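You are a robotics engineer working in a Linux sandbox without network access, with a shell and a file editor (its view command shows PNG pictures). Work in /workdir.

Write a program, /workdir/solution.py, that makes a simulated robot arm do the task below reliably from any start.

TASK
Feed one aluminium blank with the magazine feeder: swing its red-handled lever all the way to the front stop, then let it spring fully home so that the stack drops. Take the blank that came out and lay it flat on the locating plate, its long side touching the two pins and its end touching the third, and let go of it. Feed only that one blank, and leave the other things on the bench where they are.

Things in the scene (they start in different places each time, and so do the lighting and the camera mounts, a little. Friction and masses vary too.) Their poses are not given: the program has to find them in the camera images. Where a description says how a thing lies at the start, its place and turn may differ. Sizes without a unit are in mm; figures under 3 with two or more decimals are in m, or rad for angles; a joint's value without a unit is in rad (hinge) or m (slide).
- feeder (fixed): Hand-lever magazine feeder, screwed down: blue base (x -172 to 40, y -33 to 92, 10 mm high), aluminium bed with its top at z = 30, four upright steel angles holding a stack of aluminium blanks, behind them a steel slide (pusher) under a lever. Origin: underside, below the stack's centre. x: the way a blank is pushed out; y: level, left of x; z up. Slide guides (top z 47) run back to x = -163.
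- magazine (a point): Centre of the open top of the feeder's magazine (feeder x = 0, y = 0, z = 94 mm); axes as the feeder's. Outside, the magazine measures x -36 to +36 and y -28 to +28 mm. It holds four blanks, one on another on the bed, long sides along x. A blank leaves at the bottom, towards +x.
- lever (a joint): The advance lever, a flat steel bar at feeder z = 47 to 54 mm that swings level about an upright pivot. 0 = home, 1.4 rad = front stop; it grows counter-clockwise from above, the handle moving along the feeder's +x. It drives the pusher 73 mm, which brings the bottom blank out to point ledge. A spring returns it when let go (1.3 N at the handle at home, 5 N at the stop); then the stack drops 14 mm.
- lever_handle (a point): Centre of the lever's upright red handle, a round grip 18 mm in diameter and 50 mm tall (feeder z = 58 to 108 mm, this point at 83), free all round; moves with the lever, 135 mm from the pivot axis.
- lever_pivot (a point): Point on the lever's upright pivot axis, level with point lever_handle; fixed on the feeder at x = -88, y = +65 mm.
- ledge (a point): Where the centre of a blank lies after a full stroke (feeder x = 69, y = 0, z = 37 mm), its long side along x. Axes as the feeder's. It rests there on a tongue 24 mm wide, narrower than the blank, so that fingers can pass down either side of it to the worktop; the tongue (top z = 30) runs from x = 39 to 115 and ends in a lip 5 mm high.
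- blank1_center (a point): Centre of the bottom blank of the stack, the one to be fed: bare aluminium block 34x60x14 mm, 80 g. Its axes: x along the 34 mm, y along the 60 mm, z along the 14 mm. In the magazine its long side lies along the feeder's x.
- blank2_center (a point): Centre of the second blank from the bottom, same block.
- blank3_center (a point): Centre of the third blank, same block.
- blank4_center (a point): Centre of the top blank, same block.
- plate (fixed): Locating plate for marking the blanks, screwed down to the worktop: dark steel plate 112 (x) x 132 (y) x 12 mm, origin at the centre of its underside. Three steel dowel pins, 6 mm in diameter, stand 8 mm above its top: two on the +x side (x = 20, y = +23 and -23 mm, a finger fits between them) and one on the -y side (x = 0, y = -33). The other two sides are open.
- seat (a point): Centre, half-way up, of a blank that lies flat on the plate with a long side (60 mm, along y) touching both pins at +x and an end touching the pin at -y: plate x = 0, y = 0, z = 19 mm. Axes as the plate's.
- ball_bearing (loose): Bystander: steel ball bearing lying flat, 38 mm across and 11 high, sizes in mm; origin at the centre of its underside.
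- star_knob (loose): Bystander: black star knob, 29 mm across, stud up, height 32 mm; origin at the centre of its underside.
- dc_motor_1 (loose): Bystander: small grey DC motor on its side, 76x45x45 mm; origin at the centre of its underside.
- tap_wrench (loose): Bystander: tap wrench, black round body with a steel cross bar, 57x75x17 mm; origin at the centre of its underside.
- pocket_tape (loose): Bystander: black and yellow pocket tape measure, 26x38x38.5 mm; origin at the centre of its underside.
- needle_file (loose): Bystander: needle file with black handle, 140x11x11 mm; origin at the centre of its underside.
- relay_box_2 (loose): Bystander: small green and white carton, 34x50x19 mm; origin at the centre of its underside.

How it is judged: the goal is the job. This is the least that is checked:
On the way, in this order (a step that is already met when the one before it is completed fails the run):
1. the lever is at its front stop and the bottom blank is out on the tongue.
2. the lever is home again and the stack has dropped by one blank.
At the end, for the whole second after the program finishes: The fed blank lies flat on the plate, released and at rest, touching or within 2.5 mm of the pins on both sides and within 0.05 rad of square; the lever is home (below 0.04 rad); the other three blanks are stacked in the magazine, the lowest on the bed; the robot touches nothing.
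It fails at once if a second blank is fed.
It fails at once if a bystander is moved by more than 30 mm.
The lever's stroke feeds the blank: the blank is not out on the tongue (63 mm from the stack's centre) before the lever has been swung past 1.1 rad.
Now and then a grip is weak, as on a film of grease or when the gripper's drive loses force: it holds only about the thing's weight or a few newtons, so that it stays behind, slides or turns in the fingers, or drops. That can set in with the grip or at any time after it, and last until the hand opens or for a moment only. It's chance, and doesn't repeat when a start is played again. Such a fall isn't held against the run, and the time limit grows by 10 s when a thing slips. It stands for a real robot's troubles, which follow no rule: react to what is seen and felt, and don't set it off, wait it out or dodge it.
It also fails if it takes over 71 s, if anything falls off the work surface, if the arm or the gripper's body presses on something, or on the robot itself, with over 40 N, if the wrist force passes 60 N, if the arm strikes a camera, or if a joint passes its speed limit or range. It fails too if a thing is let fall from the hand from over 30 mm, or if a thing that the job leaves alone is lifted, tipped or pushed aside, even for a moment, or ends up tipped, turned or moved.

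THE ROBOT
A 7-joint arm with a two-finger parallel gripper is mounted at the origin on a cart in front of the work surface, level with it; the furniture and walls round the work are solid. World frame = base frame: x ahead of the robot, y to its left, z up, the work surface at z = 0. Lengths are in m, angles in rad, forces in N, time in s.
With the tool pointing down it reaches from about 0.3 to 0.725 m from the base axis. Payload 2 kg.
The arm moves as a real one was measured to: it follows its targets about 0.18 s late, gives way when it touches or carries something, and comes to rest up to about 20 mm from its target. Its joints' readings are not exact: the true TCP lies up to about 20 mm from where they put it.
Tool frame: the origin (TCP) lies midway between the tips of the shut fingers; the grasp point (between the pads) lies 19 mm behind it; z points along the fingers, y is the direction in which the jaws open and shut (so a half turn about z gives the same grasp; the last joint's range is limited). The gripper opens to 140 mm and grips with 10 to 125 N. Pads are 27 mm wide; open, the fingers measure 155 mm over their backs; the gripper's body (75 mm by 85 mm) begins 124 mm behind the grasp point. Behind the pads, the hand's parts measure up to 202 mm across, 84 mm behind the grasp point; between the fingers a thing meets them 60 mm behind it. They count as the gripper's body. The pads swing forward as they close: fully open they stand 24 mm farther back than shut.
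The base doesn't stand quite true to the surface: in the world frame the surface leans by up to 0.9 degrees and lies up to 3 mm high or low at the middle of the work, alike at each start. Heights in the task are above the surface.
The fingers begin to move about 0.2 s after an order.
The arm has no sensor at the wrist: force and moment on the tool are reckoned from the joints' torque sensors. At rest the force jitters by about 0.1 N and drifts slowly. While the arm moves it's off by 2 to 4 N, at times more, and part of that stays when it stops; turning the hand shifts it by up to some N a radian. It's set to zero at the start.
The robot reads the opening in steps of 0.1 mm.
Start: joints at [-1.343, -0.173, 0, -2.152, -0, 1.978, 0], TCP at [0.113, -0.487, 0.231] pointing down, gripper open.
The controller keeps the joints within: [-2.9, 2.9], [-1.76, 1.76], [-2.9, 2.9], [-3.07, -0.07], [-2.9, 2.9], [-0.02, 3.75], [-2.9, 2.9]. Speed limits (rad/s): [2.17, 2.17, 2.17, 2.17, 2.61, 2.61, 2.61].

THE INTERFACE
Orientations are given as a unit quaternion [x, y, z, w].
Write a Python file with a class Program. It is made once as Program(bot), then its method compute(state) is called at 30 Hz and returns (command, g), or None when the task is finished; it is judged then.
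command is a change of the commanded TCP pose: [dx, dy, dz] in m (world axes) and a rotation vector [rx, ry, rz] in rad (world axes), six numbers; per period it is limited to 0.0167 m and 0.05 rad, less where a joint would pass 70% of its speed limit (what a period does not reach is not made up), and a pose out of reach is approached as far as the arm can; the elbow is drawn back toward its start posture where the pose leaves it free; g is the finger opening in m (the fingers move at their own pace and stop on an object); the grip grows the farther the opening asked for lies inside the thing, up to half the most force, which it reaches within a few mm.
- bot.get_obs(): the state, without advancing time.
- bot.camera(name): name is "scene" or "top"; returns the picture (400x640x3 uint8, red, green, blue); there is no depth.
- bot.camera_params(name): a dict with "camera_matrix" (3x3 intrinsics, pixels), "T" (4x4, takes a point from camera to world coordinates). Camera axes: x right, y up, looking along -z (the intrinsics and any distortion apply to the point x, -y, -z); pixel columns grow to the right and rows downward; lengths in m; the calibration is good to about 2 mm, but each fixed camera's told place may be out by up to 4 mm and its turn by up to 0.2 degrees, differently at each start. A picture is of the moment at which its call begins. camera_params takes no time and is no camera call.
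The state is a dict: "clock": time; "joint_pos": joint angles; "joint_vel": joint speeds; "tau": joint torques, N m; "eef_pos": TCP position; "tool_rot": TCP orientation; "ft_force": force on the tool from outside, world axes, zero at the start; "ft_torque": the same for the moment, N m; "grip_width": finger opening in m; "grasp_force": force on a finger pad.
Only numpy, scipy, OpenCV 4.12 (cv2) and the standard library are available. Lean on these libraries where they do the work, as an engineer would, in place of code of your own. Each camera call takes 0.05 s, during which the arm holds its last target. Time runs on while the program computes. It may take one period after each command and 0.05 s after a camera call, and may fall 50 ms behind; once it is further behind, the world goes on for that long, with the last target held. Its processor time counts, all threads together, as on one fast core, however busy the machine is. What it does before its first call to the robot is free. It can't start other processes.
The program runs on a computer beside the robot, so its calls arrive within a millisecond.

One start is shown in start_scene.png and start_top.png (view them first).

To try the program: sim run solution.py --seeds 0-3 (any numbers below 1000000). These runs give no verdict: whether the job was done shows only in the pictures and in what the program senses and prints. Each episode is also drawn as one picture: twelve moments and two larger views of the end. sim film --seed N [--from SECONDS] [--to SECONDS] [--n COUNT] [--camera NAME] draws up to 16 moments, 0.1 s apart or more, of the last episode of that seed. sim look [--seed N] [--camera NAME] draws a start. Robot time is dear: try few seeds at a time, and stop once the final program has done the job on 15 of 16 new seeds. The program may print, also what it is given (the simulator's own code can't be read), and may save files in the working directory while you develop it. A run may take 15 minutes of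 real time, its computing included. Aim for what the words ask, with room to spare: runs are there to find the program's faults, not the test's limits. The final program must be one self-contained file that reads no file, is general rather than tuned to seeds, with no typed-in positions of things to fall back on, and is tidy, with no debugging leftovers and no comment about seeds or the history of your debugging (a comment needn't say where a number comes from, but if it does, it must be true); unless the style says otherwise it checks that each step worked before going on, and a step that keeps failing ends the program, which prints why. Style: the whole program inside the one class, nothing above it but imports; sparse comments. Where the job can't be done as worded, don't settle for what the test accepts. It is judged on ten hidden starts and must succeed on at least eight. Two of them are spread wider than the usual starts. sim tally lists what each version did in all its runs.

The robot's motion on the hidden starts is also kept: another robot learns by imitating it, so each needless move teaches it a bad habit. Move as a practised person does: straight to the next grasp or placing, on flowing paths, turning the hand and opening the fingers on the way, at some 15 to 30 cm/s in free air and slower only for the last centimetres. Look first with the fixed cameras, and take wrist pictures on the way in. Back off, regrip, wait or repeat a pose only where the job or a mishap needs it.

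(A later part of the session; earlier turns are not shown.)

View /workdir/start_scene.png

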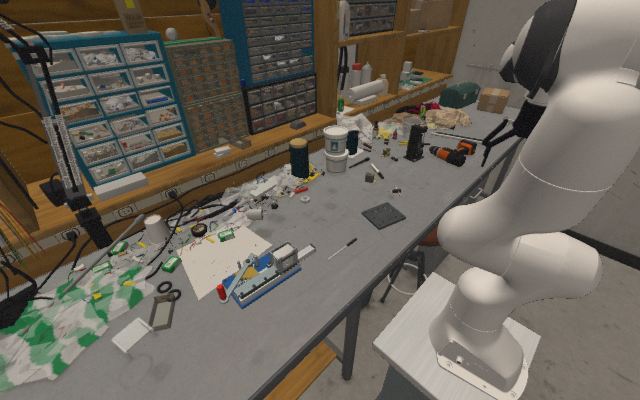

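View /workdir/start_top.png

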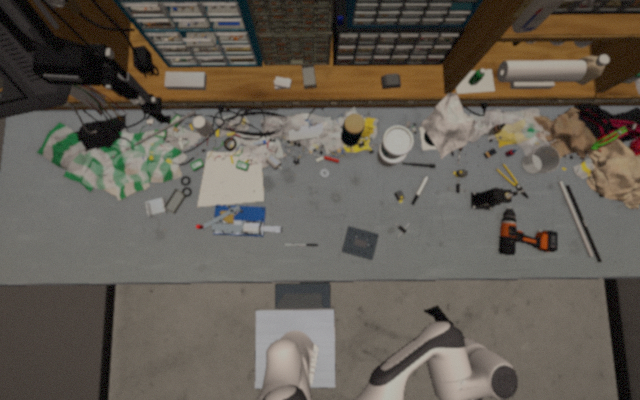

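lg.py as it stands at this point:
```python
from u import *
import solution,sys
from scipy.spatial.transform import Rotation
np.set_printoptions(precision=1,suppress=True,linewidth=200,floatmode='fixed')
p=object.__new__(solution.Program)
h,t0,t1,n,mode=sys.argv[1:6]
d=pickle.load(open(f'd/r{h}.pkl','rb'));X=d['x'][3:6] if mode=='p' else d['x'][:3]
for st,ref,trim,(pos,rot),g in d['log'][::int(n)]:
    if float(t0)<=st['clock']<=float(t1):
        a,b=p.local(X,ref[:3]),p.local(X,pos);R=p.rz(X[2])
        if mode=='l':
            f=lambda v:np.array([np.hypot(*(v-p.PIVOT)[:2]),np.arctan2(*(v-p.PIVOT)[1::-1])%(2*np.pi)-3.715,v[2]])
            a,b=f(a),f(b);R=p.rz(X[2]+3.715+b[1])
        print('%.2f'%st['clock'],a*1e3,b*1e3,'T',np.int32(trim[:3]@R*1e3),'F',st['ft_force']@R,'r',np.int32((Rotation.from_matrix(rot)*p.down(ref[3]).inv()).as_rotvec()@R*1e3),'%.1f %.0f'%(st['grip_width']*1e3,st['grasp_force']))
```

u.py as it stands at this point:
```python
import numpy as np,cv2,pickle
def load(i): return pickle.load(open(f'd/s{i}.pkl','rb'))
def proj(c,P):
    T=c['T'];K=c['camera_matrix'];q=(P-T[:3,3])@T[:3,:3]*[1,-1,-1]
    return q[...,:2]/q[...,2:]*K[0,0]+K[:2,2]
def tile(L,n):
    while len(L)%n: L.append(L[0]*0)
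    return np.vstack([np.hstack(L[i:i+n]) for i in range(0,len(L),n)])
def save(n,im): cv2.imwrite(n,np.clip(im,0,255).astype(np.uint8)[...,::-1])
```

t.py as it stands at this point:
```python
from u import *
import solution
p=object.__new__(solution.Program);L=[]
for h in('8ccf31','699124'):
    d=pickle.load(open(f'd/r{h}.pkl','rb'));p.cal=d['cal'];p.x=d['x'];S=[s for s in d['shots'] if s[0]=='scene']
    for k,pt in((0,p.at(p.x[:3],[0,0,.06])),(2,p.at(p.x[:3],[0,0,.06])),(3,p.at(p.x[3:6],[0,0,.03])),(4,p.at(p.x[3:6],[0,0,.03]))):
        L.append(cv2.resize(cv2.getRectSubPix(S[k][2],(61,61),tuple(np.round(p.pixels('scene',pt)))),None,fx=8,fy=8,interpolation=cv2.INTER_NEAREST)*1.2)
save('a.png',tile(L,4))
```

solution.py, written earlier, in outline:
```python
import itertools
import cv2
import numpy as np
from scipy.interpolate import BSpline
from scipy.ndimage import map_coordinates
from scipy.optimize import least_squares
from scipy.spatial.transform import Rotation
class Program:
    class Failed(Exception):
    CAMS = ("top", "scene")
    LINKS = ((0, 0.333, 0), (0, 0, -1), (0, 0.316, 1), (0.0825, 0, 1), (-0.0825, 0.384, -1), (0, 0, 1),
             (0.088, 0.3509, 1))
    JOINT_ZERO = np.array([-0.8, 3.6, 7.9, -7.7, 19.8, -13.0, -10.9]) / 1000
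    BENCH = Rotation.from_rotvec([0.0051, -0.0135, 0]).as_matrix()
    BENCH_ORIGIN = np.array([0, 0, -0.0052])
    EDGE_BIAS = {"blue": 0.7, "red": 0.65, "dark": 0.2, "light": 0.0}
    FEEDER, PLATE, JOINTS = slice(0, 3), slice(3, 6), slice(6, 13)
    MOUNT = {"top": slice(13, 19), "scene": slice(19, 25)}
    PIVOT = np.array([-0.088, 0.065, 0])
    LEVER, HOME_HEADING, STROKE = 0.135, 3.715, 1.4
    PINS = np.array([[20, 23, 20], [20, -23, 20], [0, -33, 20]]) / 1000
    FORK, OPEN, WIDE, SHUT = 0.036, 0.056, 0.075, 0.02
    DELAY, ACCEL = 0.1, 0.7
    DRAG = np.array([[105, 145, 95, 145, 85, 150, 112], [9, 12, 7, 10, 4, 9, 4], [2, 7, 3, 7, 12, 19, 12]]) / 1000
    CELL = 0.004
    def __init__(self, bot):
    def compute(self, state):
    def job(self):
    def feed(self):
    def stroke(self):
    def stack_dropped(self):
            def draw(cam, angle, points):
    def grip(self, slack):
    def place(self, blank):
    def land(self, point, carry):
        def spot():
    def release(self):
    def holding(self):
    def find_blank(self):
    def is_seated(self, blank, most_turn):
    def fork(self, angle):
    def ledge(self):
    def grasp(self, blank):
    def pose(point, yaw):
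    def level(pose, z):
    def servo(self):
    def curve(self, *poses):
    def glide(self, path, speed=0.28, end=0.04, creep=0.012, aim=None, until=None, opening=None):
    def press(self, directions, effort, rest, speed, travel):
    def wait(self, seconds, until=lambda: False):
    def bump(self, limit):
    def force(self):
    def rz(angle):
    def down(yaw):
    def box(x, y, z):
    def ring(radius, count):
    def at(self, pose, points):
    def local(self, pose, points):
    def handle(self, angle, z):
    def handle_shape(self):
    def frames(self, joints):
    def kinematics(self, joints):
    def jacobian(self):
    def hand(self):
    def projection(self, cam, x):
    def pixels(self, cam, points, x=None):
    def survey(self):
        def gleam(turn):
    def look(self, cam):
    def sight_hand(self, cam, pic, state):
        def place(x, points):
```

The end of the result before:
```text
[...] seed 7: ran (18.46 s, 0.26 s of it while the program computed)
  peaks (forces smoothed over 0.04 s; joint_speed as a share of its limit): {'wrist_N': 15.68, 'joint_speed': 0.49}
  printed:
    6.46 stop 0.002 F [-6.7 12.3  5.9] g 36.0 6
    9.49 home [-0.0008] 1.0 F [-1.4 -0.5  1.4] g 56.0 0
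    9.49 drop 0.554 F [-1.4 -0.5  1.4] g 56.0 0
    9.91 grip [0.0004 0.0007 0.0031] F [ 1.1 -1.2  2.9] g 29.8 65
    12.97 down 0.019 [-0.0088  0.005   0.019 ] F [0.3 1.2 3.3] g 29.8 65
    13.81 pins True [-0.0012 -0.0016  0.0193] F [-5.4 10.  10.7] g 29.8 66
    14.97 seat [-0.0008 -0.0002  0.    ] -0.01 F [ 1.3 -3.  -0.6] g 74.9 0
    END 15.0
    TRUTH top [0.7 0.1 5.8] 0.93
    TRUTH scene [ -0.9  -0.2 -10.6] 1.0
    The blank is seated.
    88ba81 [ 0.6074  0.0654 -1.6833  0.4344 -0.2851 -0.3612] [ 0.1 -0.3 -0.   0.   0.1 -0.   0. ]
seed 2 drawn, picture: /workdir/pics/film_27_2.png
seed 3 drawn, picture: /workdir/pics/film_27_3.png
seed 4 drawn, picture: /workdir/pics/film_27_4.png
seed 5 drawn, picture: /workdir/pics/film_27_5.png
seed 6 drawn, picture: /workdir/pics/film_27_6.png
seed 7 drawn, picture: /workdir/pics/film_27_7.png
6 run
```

```bash
cd /workdir; python3 lg.py 12d5af 11.6 15.4 3 p; cat > t.py <<'E'
from u import *
import solution,glob
np.set_printoptions(precision=1,suppress=True,linewidth=200)
L=[]
for f in sorted(glob.glob('d/r*.pkl')):
    p=object.__new__(solution.Program);p.white={}
    d=pickle.load(open(f,'rb'));p.cal=d['cal'];p.x=d['x'];S=[s for s in d['shots'] if s[0]=='scene'];P=p.x[3:6]
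    class B:camera=lambda s,c:im
    p.bot=B();im=S[0][2];p.picture('scene');im=S[-1][2];pic=p.picture('scene')
    c=p.pixels('scene',p.at(P,[0,0,.026]))
    L.append(cv2.resize(cv2.getRectSubPix(im,(31,25),tuple(np.round(c))),None,fx=12,fy=12,interpolation=cv2.INTER_NEAREST)*1.2)
    top=p.sample(pic['light'],c[None])[0];o=[]
    for im2 in(pic['light'],pic['light']**2,pic['light']**3,np.maximum(pic['light'],.6*top)):
        b,sh=p.fit_blank({'scene':{'light':im2}},np.r_[P[:2],.019,P[2]+np.pi/2],1e-4);o+=[np.r_[p.local(P,b[:3])[:2],b[3]-P[2]-np.pi/2,sh/100]*1e3]
    print(f,'%.2f'%top,*o)
save('a.png',tile(L,4))
E
python3 t.py
```

View /workdir/a.png

```text
11.69 [-6.4  4.2 56.7] [-0.8 24.4 68.4] T [13  0  1] F [-0.3 -1.2 -3.1] r [ -4 -13  -9] 32.7 21
11.79 [-6.6  3.1 49.1] [-3.1 11.6 63.3] T [13  0  1] F [-0.7 -2.3 -2.4] r [-3 -9 -4] 32.7 21
11.89 [-6.6  3.1 38.6] [-6.6  4.5 56.5] T [12  1  0] F [ 0.4 -1.7 -3.1] r [ 0  0 -2] 32.7 21
11.99 [-7.0  4.0 31.5] [-10.1   4.1  46.9] T [13  1  0] F [-0.2 -1.2 -2.3] r [ 6 10 -1] 32.7 21
12.14 [-7.0  4.0 25.1] [-9.1  5.7 31.3] T [15  0  2] F [ 0.2 -0.3 -4.1] r [ 7 15  1] 32.7 21
12.29 [-7.0  4.0 19.1] [-8.1  6.3 23.7] T [15  0  3] F [ 0.5 -0.9 -2.9] r [ 7 16  1] 32.7 21
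12.39 [-7.0  4.0 19.1] [-6.8  4.4 22.3] T [15  0  2] F [-0.2 -1.3 -1.1] r [ 4 10  0] 32.7 21
12.49 [-7.0  4.0 19.1] [-5.7  2.9 20.6] T [15  0  0] F [-0.9 -0.8 -2.8] r [ 1  5 -2] 32.7 21
12.59 [-7.0  4.0 19.1] [-5.9  3.0 19.5] T [15  0 -1] F [-0.3 -0.1 -3.1] r [ 2  5 -2] 32.7 21
12.69 [-7.0  4.0 19.1] [-6.4  3.7 18.8] T [15  0 -3] F [-0.8 -1.0 -2.8] r [ 4  5 -2] 32.7 21
12.79 [-7.0  4.0 19.1] [-6.6  4.2 18.0] T [14  0 -5] F [-1.2 -0.7 -2.3] r [ 4  4 -2] 32.7 21
12.89 [-7.0  4.0 19.1] [-6.6  4.5 17.2] T [14  0 -7] F [-1.9 -0.1  0.2] r [ 4  2 -3] 32.7 21
12.99 [-7.0  4.0 19.1] [-6.3  4.3 17.0] T [14  0 -9] F [-1.7 -0.3  0.1] r [ 4  0 -3] 32.7 21
13.09 [-7.0  4.0 19.1] [-6.1  4.3 16.4] T [ 14   0 -11] F [-1.6 -0.0  0.2] r [ 4 -1 -4] 32.7 21
13.19 [-7.0  4.0 19.1] [-6.2  4.4 15.5] T [ 14   0 -13] F [-1.4 -0.8  0.2] r [ 3 -3 -4] 32.7 21
13.29 [-7.0  4.0 19.1] [-6.2  4.6 14.5] T [ 13   0 -15] F [-1.7 -0.6 -0.1] r [ 3 -4 -4] 32.8 21
13.39 [-7.0  4.0 19.1] [-6.2  4.9 13.1] T [ 13  -1 -17] F [-0.8 -0.5 -0.5] r [ 3 -5 -4] 32.8 21
13.49 [-7.0  4.0 19.1] [-5.9  4.7 12.1] T [ 15  -3 -18] F [-1.1 -0.2  3.0] r [ 2 -5 -2] 33.1 18
13.59 [-7.0  4.0 19.1] [-5.7  4.7 12.1] T [ 19  -7 -18] F [-0.9 -0.0  3.2] r [ 2 -5  0] 33.1 18
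13.69 [-7.0  4.0 19.1] [-5.6  4.6 12.1] T [ 22 -10 -18] F [-0.9  0.5  3.5] r [ 1 -6  1] 33.1 18
13.79 [-7.0  4.0 19.1] [-4.4  3.5 12.1] T [ 26 -14 -18] F [-1.9  0.4  3.7] r [ 0 -6  2] 33.1 18
13.89 [-7.0  4.0 19.1] [-1.5  0.7 12.2] T [ 29 -17 -18] F [-1.6  0.6  3.7] r [-2 -8  2] 33.0 21
13.99 [-7.0  4.0 19.1] [ 0.1 -2.0 12.2] T [ 33 -21 -18] F [-5.0  3.0  8.7] r [-2 -7  2] 33.0 24
14.09 [-7.0  4.0 19.1] [ 0.2 -4.3 12.2] T [ 36 -24 -18] F [-6.3  3.4  6.2] r [-2 -4  2] 33.0 23
14.19 [-7.0  4.0 19.1] [ 0.3 -6.3 12.1] T [ 40 -28 -18] F [-6.2  5.2  6.0] r [1 1 1] 33.0 25
14.29 [-7.0  4.0 19.1] [ 0.5 -6.3 12.0] T [ 22 -10 -18] F [-9.1  6.6  8.9] r [6 8 1] 33.0 26
14.39 [-7.0  4.0 19.1] [ 0.5 -6.3 12.0] T [ 22 -10 -18] F [-9.3  6.6 10.8] r [10 12  0] 33.4 23
14.49 [-7.0  4.0 19.1] [ 0.2 -6.0 11.9] T [ 22 -10 -18] F [-6.6  3.6  9.3] r [10 11  0] 33.4 20
14.59 [-3.0 -6.2 13.3] [-6.3 -6.5 10.6] T [ 22  -8 -16] F [-5.1 -0.2 -1.2] r [ 8 20  5] 55.8 0
14.69 [-3.0 -6.2 22.7] [ -0.5 -11.6   7.9] T [ 21  -5 -13] F [-1.3  0.5 -2.2] r [-6 -1  3] 74.8 0
14.79 [-3.0 -6.2 39.0] [  3.0 -11.8   9.3] T [ 19  -2 -11] F [-2.3 -0.4 -4.0] r [-8 -5  6] 74.9 0
14.89 [-3.0 -6.2 58.9] [  6.9 -12.5  14.8] T [17  0 -8] F [-1.2 -0.2 -4.4] r [-11 -13   8] 74.9 0
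14.99 [-3.0 -6.2 75.1] [  7.6 -11.6  29.7] T [13  1 -4] F [-1.1 -1.3 -4.7] r [ -6 -11   8] 74.9 0
15.09 [-3.0 -6.2 87.7] [  7.2 -10.2  51.8] T [10  2 -1] F [-0.7 -2.3 -3.5] r [ -2 -10  10] 74.9 0
15.19 [-3.0 -6.2 96.6] [ 5.6 -9.2 72.7] T [7 3 0] F [ 0.7 -1.1 -0.6] r [ -3 -13  11] 74.9 0
15.29 [ -3.0  -6.2 100.0] [ 2.1 -7.4 87.9] T [6 4 0] F [-0.3 -0.6 -1.0] r [ -1 -11  10] 74.9 0
15.39 [ -3.0  -6.2 100.0] [ 0.0 -6.6 96.9] T [4 4 0] F [-0.0 -1.6 -0.8] r [ -1 -11   8] 74.9 0
d/r12d5af.pkl 1.55 [ 0.1 -0.3 -3.  10. ] [ 0.3 -0.4 -5.3 10. ] [ 0.4 -0.3 -7.3 10. ] [ 0.3 -0.2 -6.6 10. ]
d/r4e52ee.pkl 1.51 [ 0.3  3.8 31.5  7.7] [ 0.3  2.2 11.5 10. ] [ 0.4  1.9  6.2 10. ] [ 0.5  3.3 26.1 10. ]
d/r699124.pkl 1.54 [ 0.   0.6 35.2 10. ] [ 0.   0.6 30.8 10. ] [ 0.1  0.6 29.6 10. ] [-0.1  0.7 29.3 10. ]
d/r79cb72.pkl 1.50 [ 0.1  0.8 24.5 10. ] [ 0.3  0.6 27.2 10. ] [ 0.4  0.4 28.2 10. ] [ 0.4  0.6 29.5 10. ]
d/r88ba81.pkl 1.51 [-0.9 -0.2 -9.9 10. ] [ -0.8  -0.3 -12.2  10. ] [ -0.7  -0.4 -11.4  10. ] [ -0.9  -0.4 -13.4  10. ]
d/r8ccf31.pkl 1.48 [-0.1  0.5 15.1 10. ] [-0.1  0.2 16.9 10. ] [-0.   0.1 17.4 10. ] [-0.   0.6 16.5 10. ]
d/rc6cd97.pkl 1.52 [-0.6 -0.7 -3.1 10. ] [-0.5 -0.9 -9.1 10. ] [ -0.4  -0.7 -15.5  10. ] [ -0.6  -0.7 -11.9  10. ]
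d/rc82246.pkl 1.50 [-0.4 -0.4 24.6 10. ] [-0.2 -0.3 24.2 10. ] [-0.1 -0.3 27.4 10. ] [-0.3 -0.4 26.8 10. ]
```

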